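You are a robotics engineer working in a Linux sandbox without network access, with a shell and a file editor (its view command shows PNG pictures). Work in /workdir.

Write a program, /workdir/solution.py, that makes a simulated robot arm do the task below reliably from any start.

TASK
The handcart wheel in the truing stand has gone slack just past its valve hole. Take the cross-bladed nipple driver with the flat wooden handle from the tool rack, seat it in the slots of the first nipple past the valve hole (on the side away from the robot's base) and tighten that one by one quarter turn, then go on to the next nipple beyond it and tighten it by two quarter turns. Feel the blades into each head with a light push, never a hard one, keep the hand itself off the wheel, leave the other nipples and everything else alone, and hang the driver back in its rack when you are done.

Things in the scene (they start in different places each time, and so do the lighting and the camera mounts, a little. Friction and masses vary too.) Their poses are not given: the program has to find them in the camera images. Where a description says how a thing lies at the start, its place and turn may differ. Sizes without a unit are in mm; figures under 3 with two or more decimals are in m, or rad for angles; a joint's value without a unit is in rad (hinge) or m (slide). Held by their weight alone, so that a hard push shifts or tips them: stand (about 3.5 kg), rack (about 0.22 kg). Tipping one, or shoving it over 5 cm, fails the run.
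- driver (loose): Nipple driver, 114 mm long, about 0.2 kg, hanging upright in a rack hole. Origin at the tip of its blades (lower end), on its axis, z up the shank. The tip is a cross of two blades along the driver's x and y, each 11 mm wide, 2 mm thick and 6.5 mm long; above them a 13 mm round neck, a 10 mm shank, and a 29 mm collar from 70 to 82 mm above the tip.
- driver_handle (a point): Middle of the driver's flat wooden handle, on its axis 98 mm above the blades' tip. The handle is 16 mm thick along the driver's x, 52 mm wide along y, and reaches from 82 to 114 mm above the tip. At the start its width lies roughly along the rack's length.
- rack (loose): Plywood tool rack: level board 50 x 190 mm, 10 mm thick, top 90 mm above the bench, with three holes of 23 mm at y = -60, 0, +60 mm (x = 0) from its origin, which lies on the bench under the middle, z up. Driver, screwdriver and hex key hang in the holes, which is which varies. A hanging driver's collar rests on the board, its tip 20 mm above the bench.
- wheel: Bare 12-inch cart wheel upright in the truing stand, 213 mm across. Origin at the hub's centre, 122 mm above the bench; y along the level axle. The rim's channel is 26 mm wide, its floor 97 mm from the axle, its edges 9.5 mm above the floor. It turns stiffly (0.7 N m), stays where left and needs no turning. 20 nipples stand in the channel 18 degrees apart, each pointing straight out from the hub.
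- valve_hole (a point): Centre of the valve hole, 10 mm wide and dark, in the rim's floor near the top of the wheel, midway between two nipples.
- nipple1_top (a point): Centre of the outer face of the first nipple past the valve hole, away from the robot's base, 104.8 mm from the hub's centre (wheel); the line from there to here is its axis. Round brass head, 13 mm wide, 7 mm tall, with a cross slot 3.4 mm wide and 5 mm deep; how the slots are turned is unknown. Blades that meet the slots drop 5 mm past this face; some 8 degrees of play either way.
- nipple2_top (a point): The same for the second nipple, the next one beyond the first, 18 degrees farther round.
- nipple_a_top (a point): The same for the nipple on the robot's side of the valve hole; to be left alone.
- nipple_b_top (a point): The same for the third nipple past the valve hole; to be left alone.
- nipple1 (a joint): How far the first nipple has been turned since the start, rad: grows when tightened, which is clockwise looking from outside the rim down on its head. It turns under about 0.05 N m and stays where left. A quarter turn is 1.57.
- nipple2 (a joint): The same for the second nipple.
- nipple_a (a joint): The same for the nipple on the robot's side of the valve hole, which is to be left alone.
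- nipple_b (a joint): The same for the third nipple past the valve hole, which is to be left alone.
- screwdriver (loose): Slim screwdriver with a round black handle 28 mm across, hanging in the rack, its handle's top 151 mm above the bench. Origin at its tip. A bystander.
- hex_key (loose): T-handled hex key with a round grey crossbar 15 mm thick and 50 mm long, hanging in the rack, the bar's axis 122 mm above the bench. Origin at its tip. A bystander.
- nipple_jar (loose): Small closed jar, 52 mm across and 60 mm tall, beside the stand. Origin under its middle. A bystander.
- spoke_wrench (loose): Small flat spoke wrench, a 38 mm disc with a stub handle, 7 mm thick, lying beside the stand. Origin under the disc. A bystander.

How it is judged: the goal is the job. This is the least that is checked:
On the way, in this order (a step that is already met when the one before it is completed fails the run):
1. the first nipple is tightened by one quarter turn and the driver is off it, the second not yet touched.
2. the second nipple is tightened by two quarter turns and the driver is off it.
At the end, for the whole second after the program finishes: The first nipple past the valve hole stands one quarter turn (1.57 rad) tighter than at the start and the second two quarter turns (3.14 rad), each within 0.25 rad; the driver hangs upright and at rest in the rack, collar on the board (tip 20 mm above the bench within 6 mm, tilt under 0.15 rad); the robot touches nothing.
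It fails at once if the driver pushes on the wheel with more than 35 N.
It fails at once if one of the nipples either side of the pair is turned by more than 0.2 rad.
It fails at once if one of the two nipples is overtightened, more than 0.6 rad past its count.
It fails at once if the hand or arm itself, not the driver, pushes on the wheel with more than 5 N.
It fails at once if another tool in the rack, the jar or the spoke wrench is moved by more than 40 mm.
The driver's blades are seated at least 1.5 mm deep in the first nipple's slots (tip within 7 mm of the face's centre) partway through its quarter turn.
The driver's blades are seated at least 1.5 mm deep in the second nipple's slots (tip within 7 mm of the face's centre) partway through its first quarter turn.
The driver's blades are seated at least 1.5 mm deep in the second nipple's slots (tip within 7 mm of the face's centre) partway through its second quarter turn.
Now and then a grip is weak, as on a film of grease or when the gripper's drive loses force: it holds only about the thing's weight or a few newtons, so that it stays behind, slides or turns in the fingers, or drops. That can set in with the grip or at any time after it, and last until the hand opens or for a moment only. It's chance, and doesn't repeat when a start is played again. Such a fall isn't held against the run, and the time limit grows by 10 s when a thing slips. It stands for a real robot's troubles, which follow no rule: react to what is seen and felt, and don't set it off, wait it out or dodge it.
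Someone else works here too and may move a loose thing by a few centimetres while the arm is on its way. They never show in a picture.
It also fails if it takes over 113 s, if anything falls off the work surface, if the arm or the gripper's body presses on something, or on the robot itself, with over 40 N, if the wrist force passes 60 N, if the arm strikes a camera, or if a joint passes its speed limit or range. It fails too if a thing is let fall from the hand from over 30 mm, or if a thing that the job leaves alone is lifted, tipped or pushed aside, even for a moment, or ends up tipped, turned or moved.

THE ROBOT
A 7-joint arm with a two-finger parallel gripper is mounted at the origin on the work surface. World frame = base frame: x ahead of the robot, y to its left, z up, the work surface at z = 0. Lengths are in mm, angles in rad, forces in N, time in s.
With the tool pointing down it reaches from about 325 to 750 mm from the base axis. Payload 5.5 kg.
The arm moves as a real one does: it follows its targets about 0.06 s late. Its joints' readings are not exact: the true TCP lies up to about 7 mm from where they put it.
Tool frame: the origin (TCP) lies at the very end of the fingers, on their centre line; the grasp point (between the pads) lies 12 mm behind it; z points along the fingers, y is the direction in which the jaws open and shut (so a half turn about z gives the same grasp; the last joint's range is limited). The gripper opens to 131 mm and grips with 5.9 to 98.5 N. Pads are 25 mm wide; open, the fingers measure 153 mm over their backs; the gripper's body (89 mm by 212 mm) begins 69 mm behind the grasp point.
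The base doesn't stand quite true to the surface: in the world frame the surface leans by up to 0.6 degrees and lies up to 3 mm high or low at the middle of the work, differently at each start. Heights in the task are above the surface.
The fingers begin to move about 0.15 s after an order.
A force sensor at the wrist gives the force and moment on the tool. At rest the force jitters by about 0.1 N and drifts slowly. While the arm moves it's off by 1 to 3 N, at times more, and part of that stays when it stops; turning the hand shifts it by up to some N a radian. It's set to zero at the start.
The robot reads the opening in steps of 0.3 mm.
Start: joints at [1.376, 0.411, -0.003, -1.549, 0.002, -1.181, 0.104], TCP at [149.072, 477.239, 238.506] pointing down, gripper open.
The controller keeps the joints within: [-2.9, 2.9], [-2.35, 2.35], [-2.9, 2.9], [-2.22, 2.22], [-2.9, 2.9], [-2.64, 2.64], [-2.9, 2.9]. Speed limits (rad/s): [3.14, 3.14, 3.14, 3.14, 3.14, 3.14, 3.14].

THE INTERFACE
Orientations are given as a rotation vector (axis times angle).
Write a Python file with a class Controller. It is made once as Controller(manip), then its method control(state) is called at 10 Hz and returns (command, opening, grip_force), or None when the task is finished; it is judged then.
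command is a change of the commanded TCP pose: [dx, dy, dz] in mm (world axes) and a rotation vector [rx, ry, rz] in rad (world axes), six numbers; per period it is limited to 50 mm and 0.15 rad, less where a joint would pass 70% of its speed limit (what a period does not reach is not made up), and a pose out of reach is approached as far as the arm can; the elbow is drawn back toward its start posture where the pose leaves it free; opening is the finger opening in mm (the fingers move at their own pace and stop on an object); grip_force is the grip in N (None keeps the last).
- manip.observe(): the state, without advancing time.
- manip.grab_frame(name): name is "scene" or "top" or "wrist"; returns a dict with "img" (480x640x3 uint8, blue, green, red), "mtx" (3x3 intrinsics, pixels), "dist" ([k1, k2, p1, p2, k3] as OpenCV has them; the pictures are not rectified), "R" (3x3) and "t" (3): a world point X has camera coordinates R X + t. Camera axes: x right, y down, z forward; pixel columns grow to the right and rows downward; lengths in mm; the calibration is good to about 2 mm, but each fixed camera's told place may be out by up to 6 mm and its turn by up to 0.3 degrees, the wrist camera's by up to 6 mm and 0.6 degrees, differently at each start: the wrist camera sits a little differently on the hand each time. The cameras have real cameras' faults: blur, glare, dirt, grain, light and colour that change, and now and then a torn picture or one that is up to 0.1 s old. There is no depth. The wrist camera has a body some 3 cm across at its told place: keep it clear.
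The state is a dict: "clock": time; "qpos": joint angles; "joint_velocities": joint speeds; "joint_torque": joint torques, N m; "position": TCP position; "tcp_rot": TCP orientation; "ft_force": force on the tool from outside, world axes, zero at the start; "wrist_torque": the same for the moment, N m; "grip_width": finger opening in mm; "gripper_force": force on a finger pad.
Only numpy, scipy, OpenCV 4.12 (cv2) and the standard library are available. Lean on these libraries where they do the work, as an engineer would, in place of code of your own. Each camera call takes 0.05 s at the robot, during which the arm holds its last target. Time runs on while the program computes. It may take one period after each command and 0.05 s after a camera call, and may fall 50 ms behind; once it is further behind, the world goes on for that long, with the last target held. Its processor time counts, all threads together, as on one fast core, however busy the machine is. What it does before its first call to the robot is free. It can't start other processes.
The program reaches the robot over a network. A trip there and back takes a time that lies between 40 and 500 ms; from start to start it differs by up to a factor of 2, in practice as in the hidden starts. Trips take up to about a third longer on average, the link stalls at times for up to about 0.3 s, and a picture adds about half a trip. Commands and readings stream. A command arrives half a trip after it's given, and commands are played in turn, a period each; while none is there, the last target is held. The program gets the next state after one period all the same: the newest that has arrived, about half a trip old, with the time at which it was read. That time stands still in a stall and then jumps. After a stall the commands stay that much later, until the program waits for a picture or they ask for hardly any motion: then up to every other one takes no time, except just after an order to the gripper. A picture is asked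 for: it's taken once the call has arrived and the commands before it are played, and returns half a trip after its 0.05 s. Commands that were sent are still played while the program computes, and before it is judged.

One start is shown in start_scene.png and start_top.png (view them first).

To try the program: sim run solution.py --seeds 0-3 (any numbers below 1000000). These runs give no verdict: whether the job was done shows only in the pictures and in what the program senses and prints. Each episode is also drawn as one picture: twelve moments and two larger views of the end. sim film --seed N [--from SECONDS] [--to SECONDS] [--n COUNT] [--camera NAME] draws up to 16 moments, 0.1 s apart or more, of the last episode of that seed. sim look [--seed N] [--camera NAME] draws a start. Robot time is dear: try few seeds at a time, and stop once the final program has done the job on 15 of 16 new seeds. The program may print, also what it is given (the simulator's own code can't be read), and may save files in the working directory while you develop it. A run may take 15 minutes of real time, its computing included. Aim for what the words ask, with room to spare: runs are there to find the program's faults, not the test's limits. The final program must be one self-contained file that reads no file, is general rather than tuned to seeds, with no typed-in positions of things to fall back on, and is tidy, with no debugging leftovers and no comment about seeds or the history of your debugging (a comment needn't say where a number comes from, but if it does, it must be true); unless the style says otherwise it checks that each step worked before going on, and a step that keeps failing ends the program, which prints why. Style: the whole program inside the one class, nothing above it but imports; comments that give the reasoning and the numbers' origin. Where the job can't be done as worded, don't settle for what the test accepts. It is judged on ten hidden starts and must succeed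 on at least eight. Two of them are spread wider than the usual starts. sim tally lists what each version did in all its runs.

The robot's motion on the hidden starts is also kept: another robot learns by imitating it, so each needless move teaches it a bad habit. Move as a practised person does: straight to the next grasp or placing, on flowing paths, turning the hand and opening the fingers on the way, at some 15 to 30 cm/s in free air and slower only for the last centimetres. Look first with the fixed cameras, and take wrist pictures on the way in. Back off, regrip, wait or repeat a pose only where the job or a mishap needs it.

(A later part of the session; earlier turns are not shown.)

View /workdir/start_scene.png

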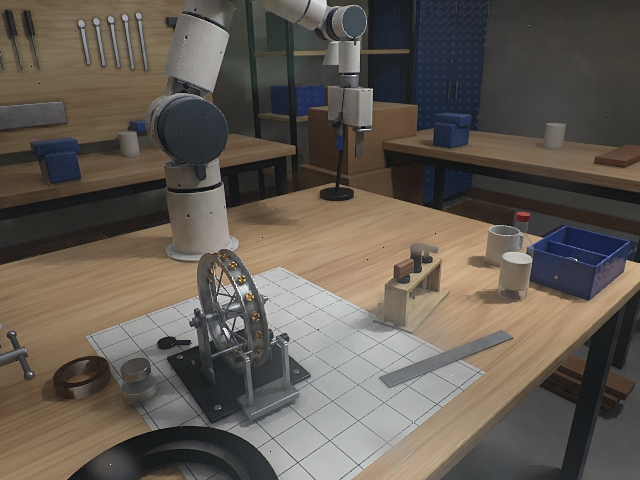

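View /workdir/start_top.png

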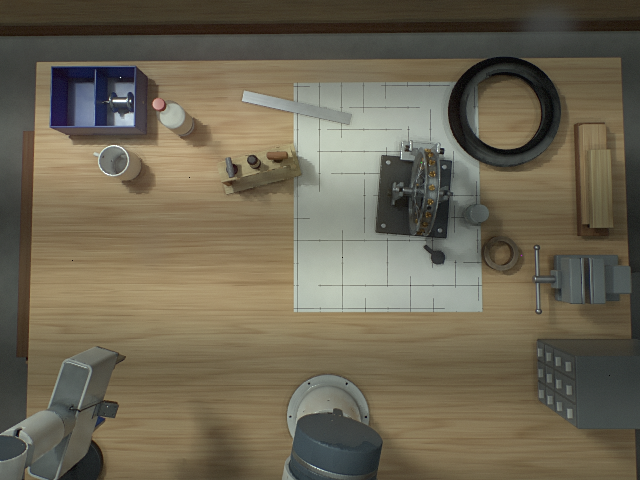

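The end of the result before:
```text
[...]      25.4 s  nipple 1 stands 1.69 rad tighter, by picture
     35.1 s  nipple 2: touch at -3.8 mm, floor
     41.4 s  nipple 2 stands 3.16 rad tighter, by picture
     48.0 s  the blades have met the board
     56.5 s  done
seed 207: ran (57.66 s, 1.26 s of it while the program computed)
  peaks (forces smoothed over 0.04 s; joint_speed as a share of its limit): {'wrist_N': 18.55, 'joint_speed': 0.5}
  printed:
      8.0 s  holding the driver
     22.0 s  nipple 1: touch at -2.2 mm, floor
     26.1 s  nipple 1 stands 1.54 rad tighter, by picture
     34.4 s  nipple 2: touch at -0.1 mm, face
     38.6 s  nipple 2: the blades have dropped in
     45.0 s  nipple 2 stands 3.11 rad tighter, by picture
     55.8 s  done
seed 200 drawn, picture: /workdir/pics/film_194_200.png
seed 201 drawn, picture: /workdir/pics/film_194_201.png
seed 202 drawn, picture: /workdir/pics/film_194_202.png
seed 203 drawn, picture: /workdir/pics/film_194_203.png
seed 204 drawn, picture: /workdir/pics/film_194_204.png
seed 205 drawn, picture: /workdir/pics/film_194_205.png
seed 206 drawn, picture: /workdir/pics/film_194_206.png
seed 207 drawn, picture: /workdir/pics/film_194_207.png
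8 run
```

```bash
cd /workdir && sim run solution.py --seeds 208-215; python3 - <<'E'
import glob,cv2,numpy as np
ims=[]
for s in range(200,216):
    im=cv2.imread(sorted(glob.glob('pics/film_*_%d.png'%s))[-1])[825:975,275:385]
    im=cv2.resize(im,None,fx=2,fy=2,interpolation=cv2.INTER_CUBIC); cv2.putText(im,str(s),(3,15),0,.6,(0,255,255),2); ims.append(im)
cv2.imwrite('z2.png',np.vstack([np.hstack(ims[:8]),np.hstack(ims[8:])]))
E
sim tally | tail -22
```

View /workdir/z2.png

```text
seed 208: ran (56.13 s, 1.29 s of it while the program computed)
  peaks (forces smoothed over 0.04 s; joint_speed as a share of its limit): {'wrist_N': 18.73, 'joint_speed': 0.4}
  printed:
      8.4 s  holding the driver
     21.6 s  nipple 1: touch at -6.4 mm, floor
     25.7 s  nipple 1 stands 1.57 rad tighter, by picture
     36.9 s  nipple 2: touch at -5.3 mm, floor
     43.2 s  nipple 2 stands 3.17 rad tighter, by picture
     54.2 s  done
seed 209: ran (53.51 s, 1.18 s of it while the program computed)
  peaks (forces smoothed over 0.04 s; joint_speed as a share of its limit): {'wrist_N': 16.47, 'joint_speed': 0.49}
  printed:
      8.0 s  holding the driver
     20.0 s  nipple 1: touch at -4.7 mm, floor
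     24.1 s  nipple 1 stands 1.59 rad tighter, by picture
     33.7 s  nipple 2: touch at -6.2 mm, unsure
     40.5 s  nipple 2 stands 3.14 rad tighter, by feel alone
     51.6 s  done
seed 210: ran (71.88 s, 1.53 s of it while the program computed)
  peaks (forces smoothed over 0.04 s; joint_speed as a share of its limit): {'wrist_N': 15.84, 'joint_speed': 0.41}
  printed:
      8.0 s  the grip has been weak
     27.6 s  holding the driver
     39.4 s  nipple 1: touch at -3.8 mm, floor
     43.5 s  nipple 1 stands 1.58 rad tighter, by picture
     53.0 s  nipple 2: touch at -4.6 mm, floor
     59.2 s  nipple 2 stands 3.10 rad tighter, by picture
     70.1 s  done
seed 211: ran (74.53 s, 1.53 s of it while the program computed)
  peaks (forces smoothed over 0.04 s; joint_speed as a share of its limit): {'wrist_N': 21.09, 'joint_speed': 0.4}
  printed:
      9.1 s  the grip has been weak
     29.5 s  holding the driver
     42.7 s  nipple 1: touch at -7.0 mm, floor
     46.8 s  nipple 1 stands 1.55 rad tighter, by picture
     55.8 s  nipple 2: touch at -3.8 mm, unsure
     62.1 s  nipple 2 stands 3.18 rad tighter, by picture
     72.6 s  done
seed 212: ran (54.78 s, 1.51 s of it while the program computed)
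  peaks (forces smoothed over 0.04 s; joint_speed as a share of its limit): {'wrist_N': 11.05, 'joint_speed': 0.3}
  printed:
      7.2 s  the fingers are empty
     13.2 s  holding the driver
     24.3 s  nipple 1: touch at -4.4 mm, floor
     28.4 s  nipple 1 stands 1.54 rad tighter, by picture
     36.7 s  nipple 2: touch at -3.9 mm, floor
     43.0 s  nipple 2 stands 3.17 rad tighter, by picture
     53.0 s  done
seed 213: ran (54.1 s, 1.22 s of it while the program computed)
  peaks (forces smoothed over 0.04 s; joint_speed as a share of its limit): {'wrist_N': 13.17, 'joint_speed': 0.44}
  printed:
      8.9 s  holding the driver
     21.4 s  nipple 1: touch at -3.6 mm, floor
     25.5 s  nipple 1 stands 1.58 rad tighter, by picture
     35.1 s  nipple 2: touch at -5.2 mm, floor
     41.4 s  nipple 2 stands 3.14 rad tighter, by picture
     52.2 s  done
seed 214: ran (54.2 s, 1.25 s of it while the program computed)
  peaks (forces smoothed over 0.04 s; joint_speed as a share of its limit): {'wrist_N': 16.41, 'joint_speed': 0.53}
  printed:
      8.6 s  holding the driver
     22.0 s  nipple 1: touch at -6.7 mm, floor
     26.0 s  nipple 1 stands 1.60 rad tighter, by picture
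     35.7 s  nipple 2: touch at -3.3 mm, floor
     42.0 s  nipple 2 stands 3.17 rad tighter, by picture
     52.3 s  done
seed 215: ran (79.61 s, 1.69 s of it while the program computed)
  peaks (forces smoothed over 0.04 s; joint_speed as a share of its limit): {'wrist_N': 13.8, 'joint_speed': 0.52}
  printed:
      8.6 s  holding the driver
     19.0 s  nipple 1: touch at -2.1 mm, floor
     23.1 s  nipple 1 stands 1.54 rad tighter, by picture
     23.1 s  the grip has been weak
     46.4 s  holding the driver
     55.8 s  nipple 2: touch at 2.8 mm, face
     58.2 s  nipple 2: the blades have dropped in
     64.5 s  nipple 2 stands 3.47 rad tighter, by picture
     77.8 s  done
seed 208 drawn, picture: /workdir/pics/film_202_208.png
seed 209 drawn, picture: /workdir/pics/film_202_209.png
seed 210 drawn, picture: /workdir/pics/film_202_210.png
seed 211 drawn, picture: /workdir/pics/film_202_211.png
seed 212 drawn, picture: /workdir/pics/film_202_212.png
seed 213 drawn, picture: /workdir/pics/film_202_213.png
seed 214 drawn, picture: /workdir/pics/film_202_214.png
seed 215 drawn, picture: /workdir/pics/film_202_215.png
8 run
versions 1-23: 160 runs
version 24, dev.py: 2 runs, on seeds 108,112; peak wrist force 4 N, highest fall 0 mm, largest shift of a thing to be left alone 0 mm
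version 25, dev.py: 1 runs, on seeds 111; peak wrist force 4 N, highest fall 0 mm, largest shift of a thing to be left alone 0 mm
version 26, dev.py: 3 runs, on seeds 108,111-112; peak wrist force 25 N, highest fall 1 mm, largest shift of a thing to be left alone 0 mm
version 27, dev.py: 2 runs, on seeds 104,112; peak wrist force 27 N, highest fall 0 mm, largest shift of a thing to be left alone 0 mm
version 28, dev.py: 1 runs, on seeds 104; peak wrist force 22 N, highest fall 0 mm, largest shift of a thing to be left alone 0 mm
version 29, solution.py: 8 runs, on seeds 120-127; peak wrist force 18 N, highest fall 0 mm, largest shift of a thing to be left alone 9 mm
version 30, dev.py: 3 runs, on seeds 120,123-124; peak wrist force 16 N, highest fall 0 mm, largest shift of a thing to be left alone 1 mm
version 31, dev.py: 3 runs, on seeds 120,123-124; peak wrist force 17 N, highest fall 0 mm, largest shift of a thing to be left alone 0 mm
version 32, dev.py: 1 runs, on seeds 124; peak wrist force 16 N, highest fall 1 mm, largest shift of a thing to be left alone 0 mm
version 33, dev.py: 1 runs, on seeds 121; peak wrist force 24 N, highest fall 0 mm, largest shift of a thing to be left alone 10 mm
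version 34, dev.py: 1 runs, on seeds 121; peak wrist force 12 N, highest fall 1 mm, largest shift of a thing to be left alone 0 mm
version 35, solution.py as it stands: 16 runs, on seeds 200-215; peak wrist force 22 N, highest fall 0 mm, largest shift of a thing to be left alone 2 mm
```

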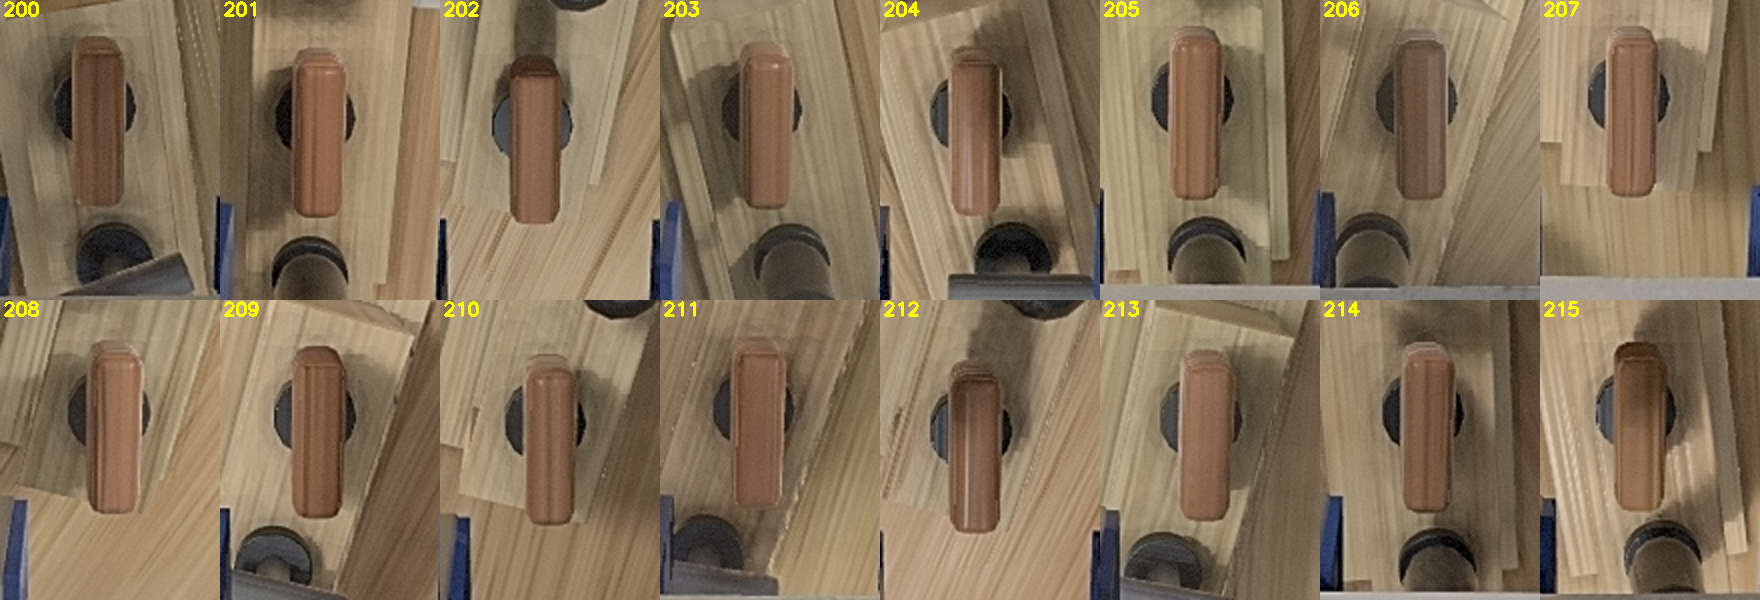

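```bash
cd /workdir && sim film --seed 215 --from 52 --to 66.6 --n 2 --camera wrist; python3 -c "
import cv2,glob,os
f=max(glob.glob('pics/part_*_215.png'),key=os.path.getmtime); im=cv2.imread(f); print(im.shape); h,w=im.shape[:2]; cv2.imwrite('z2.png',cv2.resize(im,None,fx=1600/w,fy=1600/w,interpolation=cv2.INTER_CUBIC))"; cmp solution.py v10.py; grep -n -i "seed\|debug\|pickle\|open(\|print(" solution.py; sed -n 1,345p solution.py | sed -n 25,345p
```

View /workdir/z2.png

```text
picture: /workdir/pics/part_9_215.png
(450, 1200, 3)
84:            print("Stopped:", reason)
88:        print(f"{self.state['clock']:5.1f} s  {text}")
    class Slip(Exception):
        """The grip has failed: the driver goes back to the rack and is gripped again."""

    # From the task's description.
    UP = np.array([0.0, 0.0, 1.0])
    PITCH = np.radians(18)      # between nipples
    FACE = 104.8                # hub to a nipple's face
    SLOT = 5.0                  # depth of the slots
    HUB = 122.0                 # hub above the bench
    HANDLE = 98.0               # tip to the middle of the handle
    COLLAR = 70.0               # tip to the underside of the collar
    HANGING = 20.0              # tip above the bench in the rack

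    # Gripped squarely, the handle hides the tip from the wrist camera. With the pads near the
    # camera's end of the handle and the hand 4 degrees askew, half of the neck shows. The
    # fingertips end 90 mm above the tip, 8 mm short of the collar.
    SKEW = np.radians(4)
    GRIP_TIP = np.array([-3.0, 0.0, 90.0])
    GRIP_FORCE = 70.0
    CLEAR_OPENING = 50.0        # 17 mm beside each face of the handle

    # From a fit of the arm's links to its joint readings: the shoulder's height, the wrist's
    # place behind the TCP, and how far apart they can be before the elbow has to swing out.
    SHOULDER = np.array([0.0, 0.0, 355.0])
    WRIST = -384.0
    STRETCH = 792.0

    # The hand turns this much before the nipple follows: the 8 degrees of play plus wind-up,
    # measured by comparing the slots before and after a turn.
    LOST_MOTION = np.radians(12)

    DARK = 0.04                 # the least contrast, in log brightness, of a valve hole that plainly shows

    def __init__(self, manip):
        self.manip = manip
        self.state = None
        self.fresh = True                   # False while a stalled link repeats the last state
        self.opening = self.CLEAR_OPENING
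        self.tip = self.GRIP_TIP.copy()     # the driver's tip in the tool frame
        self.rough_tip = self.GRIP_TIP      # where the search for it starts, so that no false find leads it astray
        self.skew = self.SKEW               # the driver's tilt in the hand, tip toward the camera
        self.holding = False
        self.weak = None                    # weak readings of this grip; None while it is not watched
        self.zero = np.zeros(6)             # the wrist sensor's reading with nothing touched
        self.height_known = False           # whether the bench's height has been measured
        self.neck_views = []                # the latest wrist pictures taken with this grip
        self.slots, self.first_slots = {}, {}
        self.untouched = {0: [], 1: []}     # all readings of a nipple's slots, until the blades go down on it
        self.turned, self.finished = [0.0, 0.0], set()
        self.steps = self.job()

    def control(self, state):
        self.fresh = self.state is None or state["clock"] > self.state["clock"]
        self.state = state
        try:
            return next(self.steps), self.opening, self.GRIP_FORCE
        except StopIteration:
            return None
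        except self.Stop as reason:
            print("Stopped:", reason)
            return None

    def say(self, text):
        print(f"{self.state['clock']:5.1f} s  {text}")

    # ------------------------------------------------------------------ the job

    def job(self):
        self.survey()
        for slips in range(5):
            try:
                if slips:
                    yield from self.recover()
                if len(self.finished) < 2:
                    yield from self.take_driver()
                    yield from self.tighten_both()
                    yield from self.hang_driver()
                self.say("done")
                return
            except self.Slip as what:
                self.say(what)
        raise self.Stop("five grips in a row have gone wrong")

    def survey(self):
        """Rough places from the fixed cameras; the wrist camera's true mount from the fingers."""
        for _ in range(3):
            frame = self.manip.grab_frame("top")
            self.wheel, valve_hole = self.find_wheel(frame)
            self.home, self.rack_yaw, driver_seen = self.find_driver(frame, self.manip.grab_frame("scene"))
            if valve_hole > self.DARK and driver_seen:
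                break
        else:
            raise self.Stop("the fixed cameras show no wheel or no driver")
        for _ in range(3):
            frame = self.manip.grab_frame("wrist")
            state = self.manip.observe()
            if self.calibrate(frame, state):
                break
        else:
            raise self.Stop("the wrist camera does not show the fingers")
        self.tcp, self.hand = state["position"].copy(), Rotation.from_rotvec(state["tcp_rot"]).as_matrix()
        self.at, self.axis = self.tcp + self.hand @ self.tip, -self.hand[:, 2]
        self.spin = self.spin_towards(self.axis, self.hand[:, 0])

    def over_rack(self, spin):
        """Where the wrist camera sees the handle, with the fingertips some 40 mm over the tallest tool."""
        return self.home + 80 * self.UP - 20 * self.level(spin)

    def locate_driver(self):
        """Sets home, the tip of the hanging driver, from wrist pictures taken on the way in."""
        spin = self.spin_at_rack()
        # The bench's height takes two views, the first from 90 mm short. After that one is enough.
        # Should that baseline run along the wood's grain, the next one runs across it.
        aside = np.cross(self.UP, self.level(spin))
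        short = 90 * np.sign(aside @ (self.at - self.home)) * aside + 20 * self.UP
        across, last = np.array([-90, 0, 20]), None
        for shift in (0, 0, short, 0) if self.height_known else (short, 0, across, 0, short, 0):
            yield from self.move(self.over_rack(spin) + shift, self.upright(spin), spin)
            frame = yield from self.look()
            if last and not self.height_known:
                bench, self.height_known = self.find_bench(last, frame)
                if self.height_known:
                    self.home[2] = bench + self.HANGING
            last = frame
            handle, seen = self.spot_handle(frame, self.home, spin)
            if seen:
                self.home[:2] = handle[:2]
            # From aside the handle looks too fat to show its yaw well.
            if seen and self.height_known and not np.any(shift):
                handle, seen = self.fit_handle(frame, handle)
                if seen:
                    self.home[:2], self.rack_yaw = handle[:2], handle[3]
                    return
        raise self.Stop("the wrist camera cannot place the driver's handle")

    def grip(self, spin):
        yield from self.move(self.home, self.upright(spin), spin, via=[self.home + 45 * self.UP], speed=150)
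        yield from self.wait(1)
        self.opening = 0.0
        for _ in range(20):
            yield from self.wait(1)
            if self.state["gripper_force"] > 0.5 * self.GRIP_FORCE and self.state["grip_width"] < 18:
                break
        else:
            raise self.Slip("the grip does not build up")
        if not 14.5 < self.state["grip_width"] < 17.5:
            raise self.Slip("the fingers did not close on the 16 mm handle")

    def take_driver(self):
        self.opening, self.skew = self.CLEAR_OPENING, self.SKEW
        self.tip_is(self.GRIP_TIP)
        yield from self.locate_driver()
        spin = self.rack_yaw
        yield from self.grip(spin)
        self.holding, self.weak = True, 0
        # The jaws centre the handle across them; along them it stays where it hung.
        self.tip_is(self.read_hand().T @ (self.home - self.state["position"]) * [1, 0, 1])
        self.rough_tip, top = self.tip, self.home + 150 * self.UP
        yield from self.move(self.over_hole(spin), self.upright(spin), spin, via=[top, top], speed=220)
        self.neck_views = []
        frame = yield from self.look()
        self.check_grip()
        if self.has_swung(frame):
            raise self.Slip("the driver sits crooked in the fingers")
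        self.measure_tip(frame)
        self.say("holding the driver")

    def over_hole(self, spin):
        """The tip 19 mm above the tallest tool. From here the neck shows against bare board, beside the hole."""
        return self.home + 150 * self.UP - 8 * self.level(spin)

    def measure_tip(self, frame):
        """Updates the tip's place in the hand with one more picture of the neck."""
        # A shadow or the grey rim may swallow part of the neck, but not the same part in every picture.
        self.neck_views = self.neck_views[-4:] + [frame]
        tip, score = self.fit_neck(self.neck_views, self.rough_tip)
        if len(self.neck_views) > 1:
            newest, clarity = self.fit_neck([frame], self.rough_tip)
            # It can swing along the jaws but not across them; that would be clutter behind the neck.
            if clarity > 0.35 and abs(newest[0] - tip[0]) > 1.5 and abs(newest[1] - tip[1]) < 1:
                self.say("the driver has shifted in the fingers")
                self.neck_views, tip, score = [frame], newest, clarity
        if score > (0.08 if len(self.neck_views) > 2 else 0.18):
            self.tip_is(tip)

    def has_swung(self, frame):
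        """Whether the driver has swung about the pads; if so, its tilt is allowed for from now on."""
        # Ordinary grips scatter by up to 5 mm. Beyond 21 the round hole in the board could pass for the neck.
        tip, clarity = self.fit_neck([frame], self.GRIP_TIP, beyond=21, aside=4.5)
        swing, lever = tip[0] - self.tip[0], self.tip[2] + 12       # to the middle of the pads
        if clarity < 0.35 or swing < 7:
            return False
        self.skew, self.neck_views = self.SKEW + np.arcsin(swing / lever), []
        self.tip_is([tip[0], tip[1], lever * np.cos(self.skew - self.SKEW) - 12])
        self.rough_tip = self.tip
        return True

    def tighten_both(self):
        # With the rim lying across the picture, six nipples and the valve hole are in view.
        across = self.wheel[3] + np.pi / 2
        for middle in (0.4, 1.2, -0.4):     # in pitches past the first nipple; another place moves the glare
            goal = self.on_wheel(middle, self.FACE + 40) - 22 * self.level(across)
            bend = np.r_[0.9 * self.at[:2] + 0.1 * goal[:2], goal[2] + 20]
            yield from self.move(goal, self.nipple_frame(middle)[:, 2], across, via=[bend])
            frame = yield from self.look()
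            if self.fit_wheel(frame):
                break
        else:
            raise self.Stop("the wrist camera cannot place the nipples")
        self.measure_tip(frame)
        self.slots = {k: self.fit_head(frame, k)[1] for k in (0, 1)}
        for k, readings in self.untouched.items():
            readings.append(self.slots[k])
        for k in (0, 1):
            if k not in self.finished:
                yield from self.tighten(k)

    def tighten(self, k):
        # The pictures read the slots to about 0.05 rad, so 0.15 by picture is inside the 0.25 allowed.
        count, tolerance = (k + 1) * np.pi / 2, 0.15
        for attempt in range(4):
            self.check_grip()
            seen = yield from self.sight_nipple(k, count - self.turned[k], attempt > 0)
            self.check_grip()
            if not seen:
                self.say(f"the slots of nipple {k + 1} do not show clearly")
                continue
            if abs(count - self.turned[k]) > tolerance:
                self.untouched.pop(k, None)
                contact, followed = (yield from self.seat(k)), False
                if contact == "face":
                    contact = yield from self.feel_for_slots(k)
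                if contact:
                    followed = yield from self.turn(k, count - self.turned[k])
                yield from self.withdraw(k)
                if contact == "unsure" and not followed:
                    self.lower_face(k, self.SLOT)       # so it was the face that the blades had touched
                seen = yield from self.read_nipple(k, 2)
                if not seen:
                    self.check_grip()
                proof = "picture" if seen else "feel alone"
                self.say(f"nipple {k + 1} stands {self.turned[k]:.2f} rad tighter, by {proof}")
            if abs(count - self.turned[k]) <= tolerance:
                self.finished.add(k)
                return
        raise self.Slip(f"nipple {k + 1} will not come to its count; the driver may have moved in the fingers")

    def spin_for_slots(self, k, around):
        """The spin nearest to around that lays the blades along the slots."""
        frame = self.nipple_frame(k)
        slot = frame[:, :2] @ [np.cos(self.slots[k]), np.sin(self.slots[k])]
        return self.near(self.spin_towards(frame[:, 2], slot), around, np.pi / 2)

    def read_nipple(self, k, settle):
        """Puts the wheel's model exactly on this nipple's line of sight and reads how far it has turned."""
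        for _ in range(2):
            frame = yield from self.look(settle)
            if self.measure_head(frame, k):
                self.measure_tip(frame)
                # The cross looks the same every quarter turn; the hand's own turn tells which one it is.
                if k in self.untouched:
                    self.first_slots[k] = self.slots[k]
                self.turned[k] = self.near(self.first_slots[k] - self.slots[k], self.turned[k], np.pi / 2)
                return True
        return False

    def measure_head(self, frame, k):
        def shift_to(pixel, radius):
            point, axis, eye = self.on_wheel(k, radius), self.nipple_frame(k)[:, 2], self.eye(frame)
            ray = self.at_height(frame, pixel, point[2])[0] - eye
            shift = eye + ray * ((point - eye) @ axis) / (ray @ axis) - point
            self.wheel[:3] += shift
            return np.linalg.norm(shift)

        # From one hand pose to the next the model seems to move by up to 4 mm. The brass outline is
        # found that far off, the slots only within 2 mm.
        before = self.wheel.copy()
        shift_to(self.head_pixel(frame, self.yellowness(frame), self.wheel, k, 0.65), self.FACE - 3.5)
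        outlined = self.wheel[:3].copy()
        for _ in range(2):
            pixel, slots, seen = self.fit_head(frame, k)
            if shift_to(pixel, self.FACE) < 1.2 and seen and np.linalg.norm(self.wheel[:3] - outlined) < 2.5:
                self.slots[k] = slots
                return True
        self.wheel = before
        return False

    def sight_nipple(self, k, angle, anew):
        """Stops just short of the nipple, blades turned to its slots, and looks past the neck at it."""
        # The cross fits every quarter turn: take the nearest fit from which the last joint, which
        # runs against the spin, stays within 2.6 rad over the whole turn. A new try starts a
        # quarter turn round, so that glare which misled the last picture falls elsewhere.
        joint, low, high = self.state["qpos"][6], np.pi / 4 - 2.5, 2.6 - np.pi / 4 - max(angle, 0) - self.LOST_MOTION
        start = np.clip(joint + anew * np.copysign(np.pi / 2, (low + high) / 2 - joint), low, high)
        axis, spin = self.nipple_frame(k)[:, 2], self.spin_for_slots(k, self.spin + joint - start)
        goal = self.on_wheel(k, self.FACE + 13) - 15 * self.hand_frame(axis, spin)[:, 0]
        yield from self.move(goal, axis, spin, speed=120)
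        seen = yield from self.read_nipple(k, 4)
        if seen and k in self.untouched:
            # The whole count hangs on the first reading and glare can fake slots, so a view from
            # another side has to agree. True readings differ by up to 0.09 rad.
            earlier = np.array(self.untouched[k])
            self.untouched[k].append(self.slots[k])
            return np.abs(self.near(earlier - self.slots[k], 0, np.pi / 2)).min() < 0.15
        return seen

    def height(self, k):
        """The tip's height above the nipple's face, by the arm's readings."""
        return (self.read_tip() - self.on_wheel(k)) @ self.nipple_frame(k)[:, 2]

    def lower_face(self, k, depth):
        """Touch has shown the face to be this much lower than thought; it stays on its line of sight."""
        self.wheel[:3] -= depth * self.sight

    def seat(self, k):
        """Lowers the blades until they touch, and tells what: the slots' "floor", the "face", or "unsure".

        A wall felt on the way down proves that the blades are inside. Without that the depth
        decides, and a deep touch is left for the twist in the turn to confirm.
        """
        axis, spin, centre = self.nipple_frame(k)[:, 2], self.spin_for_slots(k, self.spin), self.on_wheel(k)
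```

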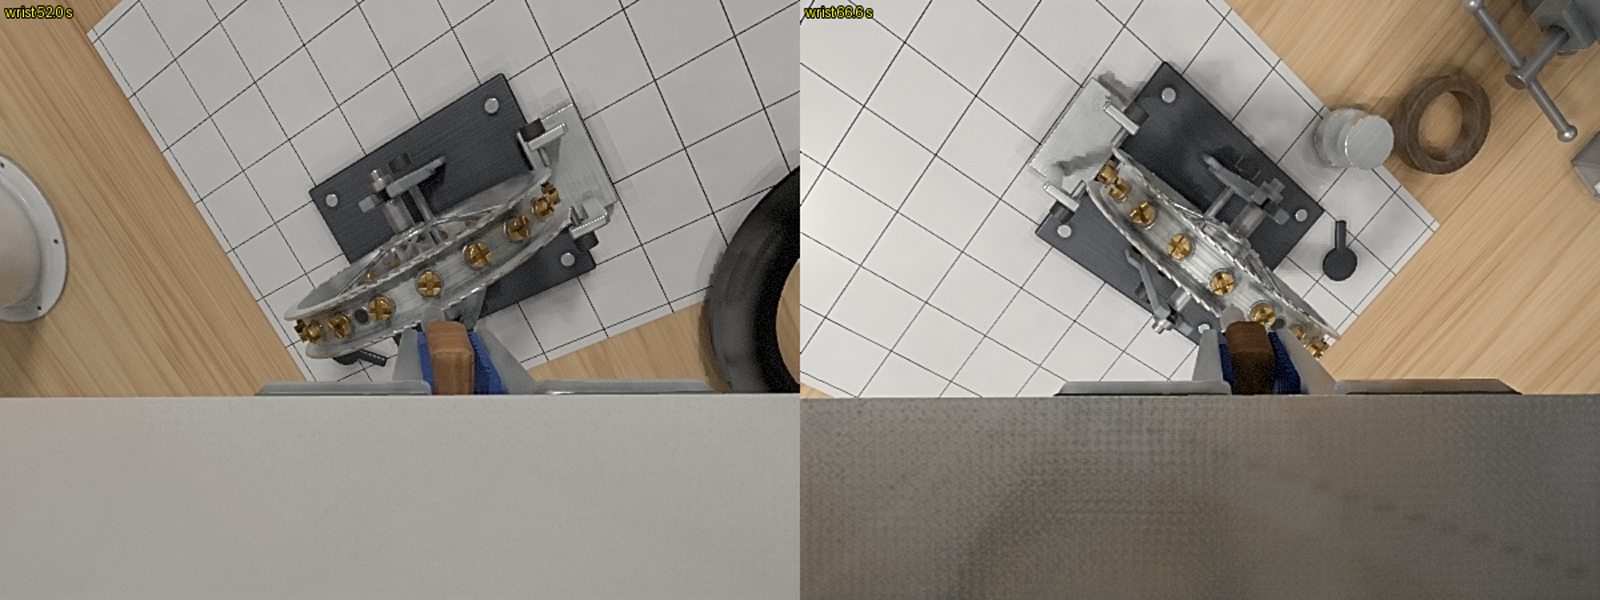

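```bash
cd /workdir && python3 - <<'E'
import cv2,numpy as np
im=cv2.imread('pics/part_9_215.png'); out=[]
for c,a,b in (((430,284),(380,308),(480,255)),((1222,283),(1263,315),(1180,246))):
    c=np.array(c)*.75; ang=np.degrees(np.arctan2(b[1]-a[1],b[0]-a[0]))
    M=cv2.getRotationMatrix2D(tuple(c),ang,9); M[:,2]+=np.array([550,170])-c
    out.append(cv2.warpAffine(im,M,(1100,340),flags=cv2.INTER_CUBIC))
cv2.imwrite('z2.png',np.vstack(out))
E
```

View /workdir/z2.png

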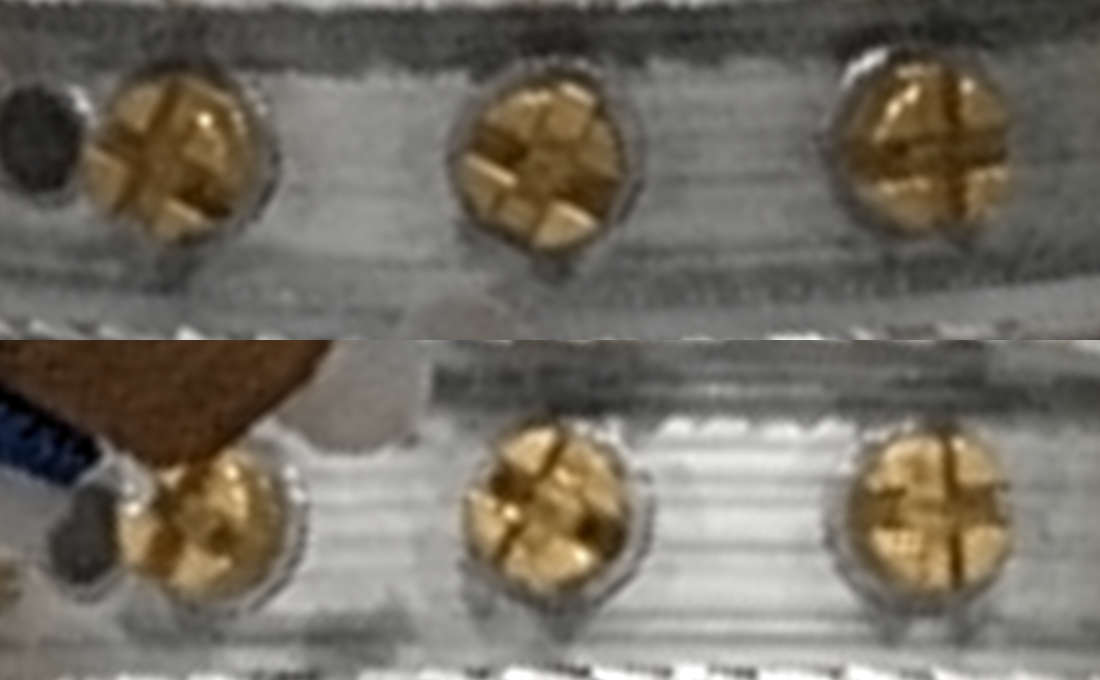

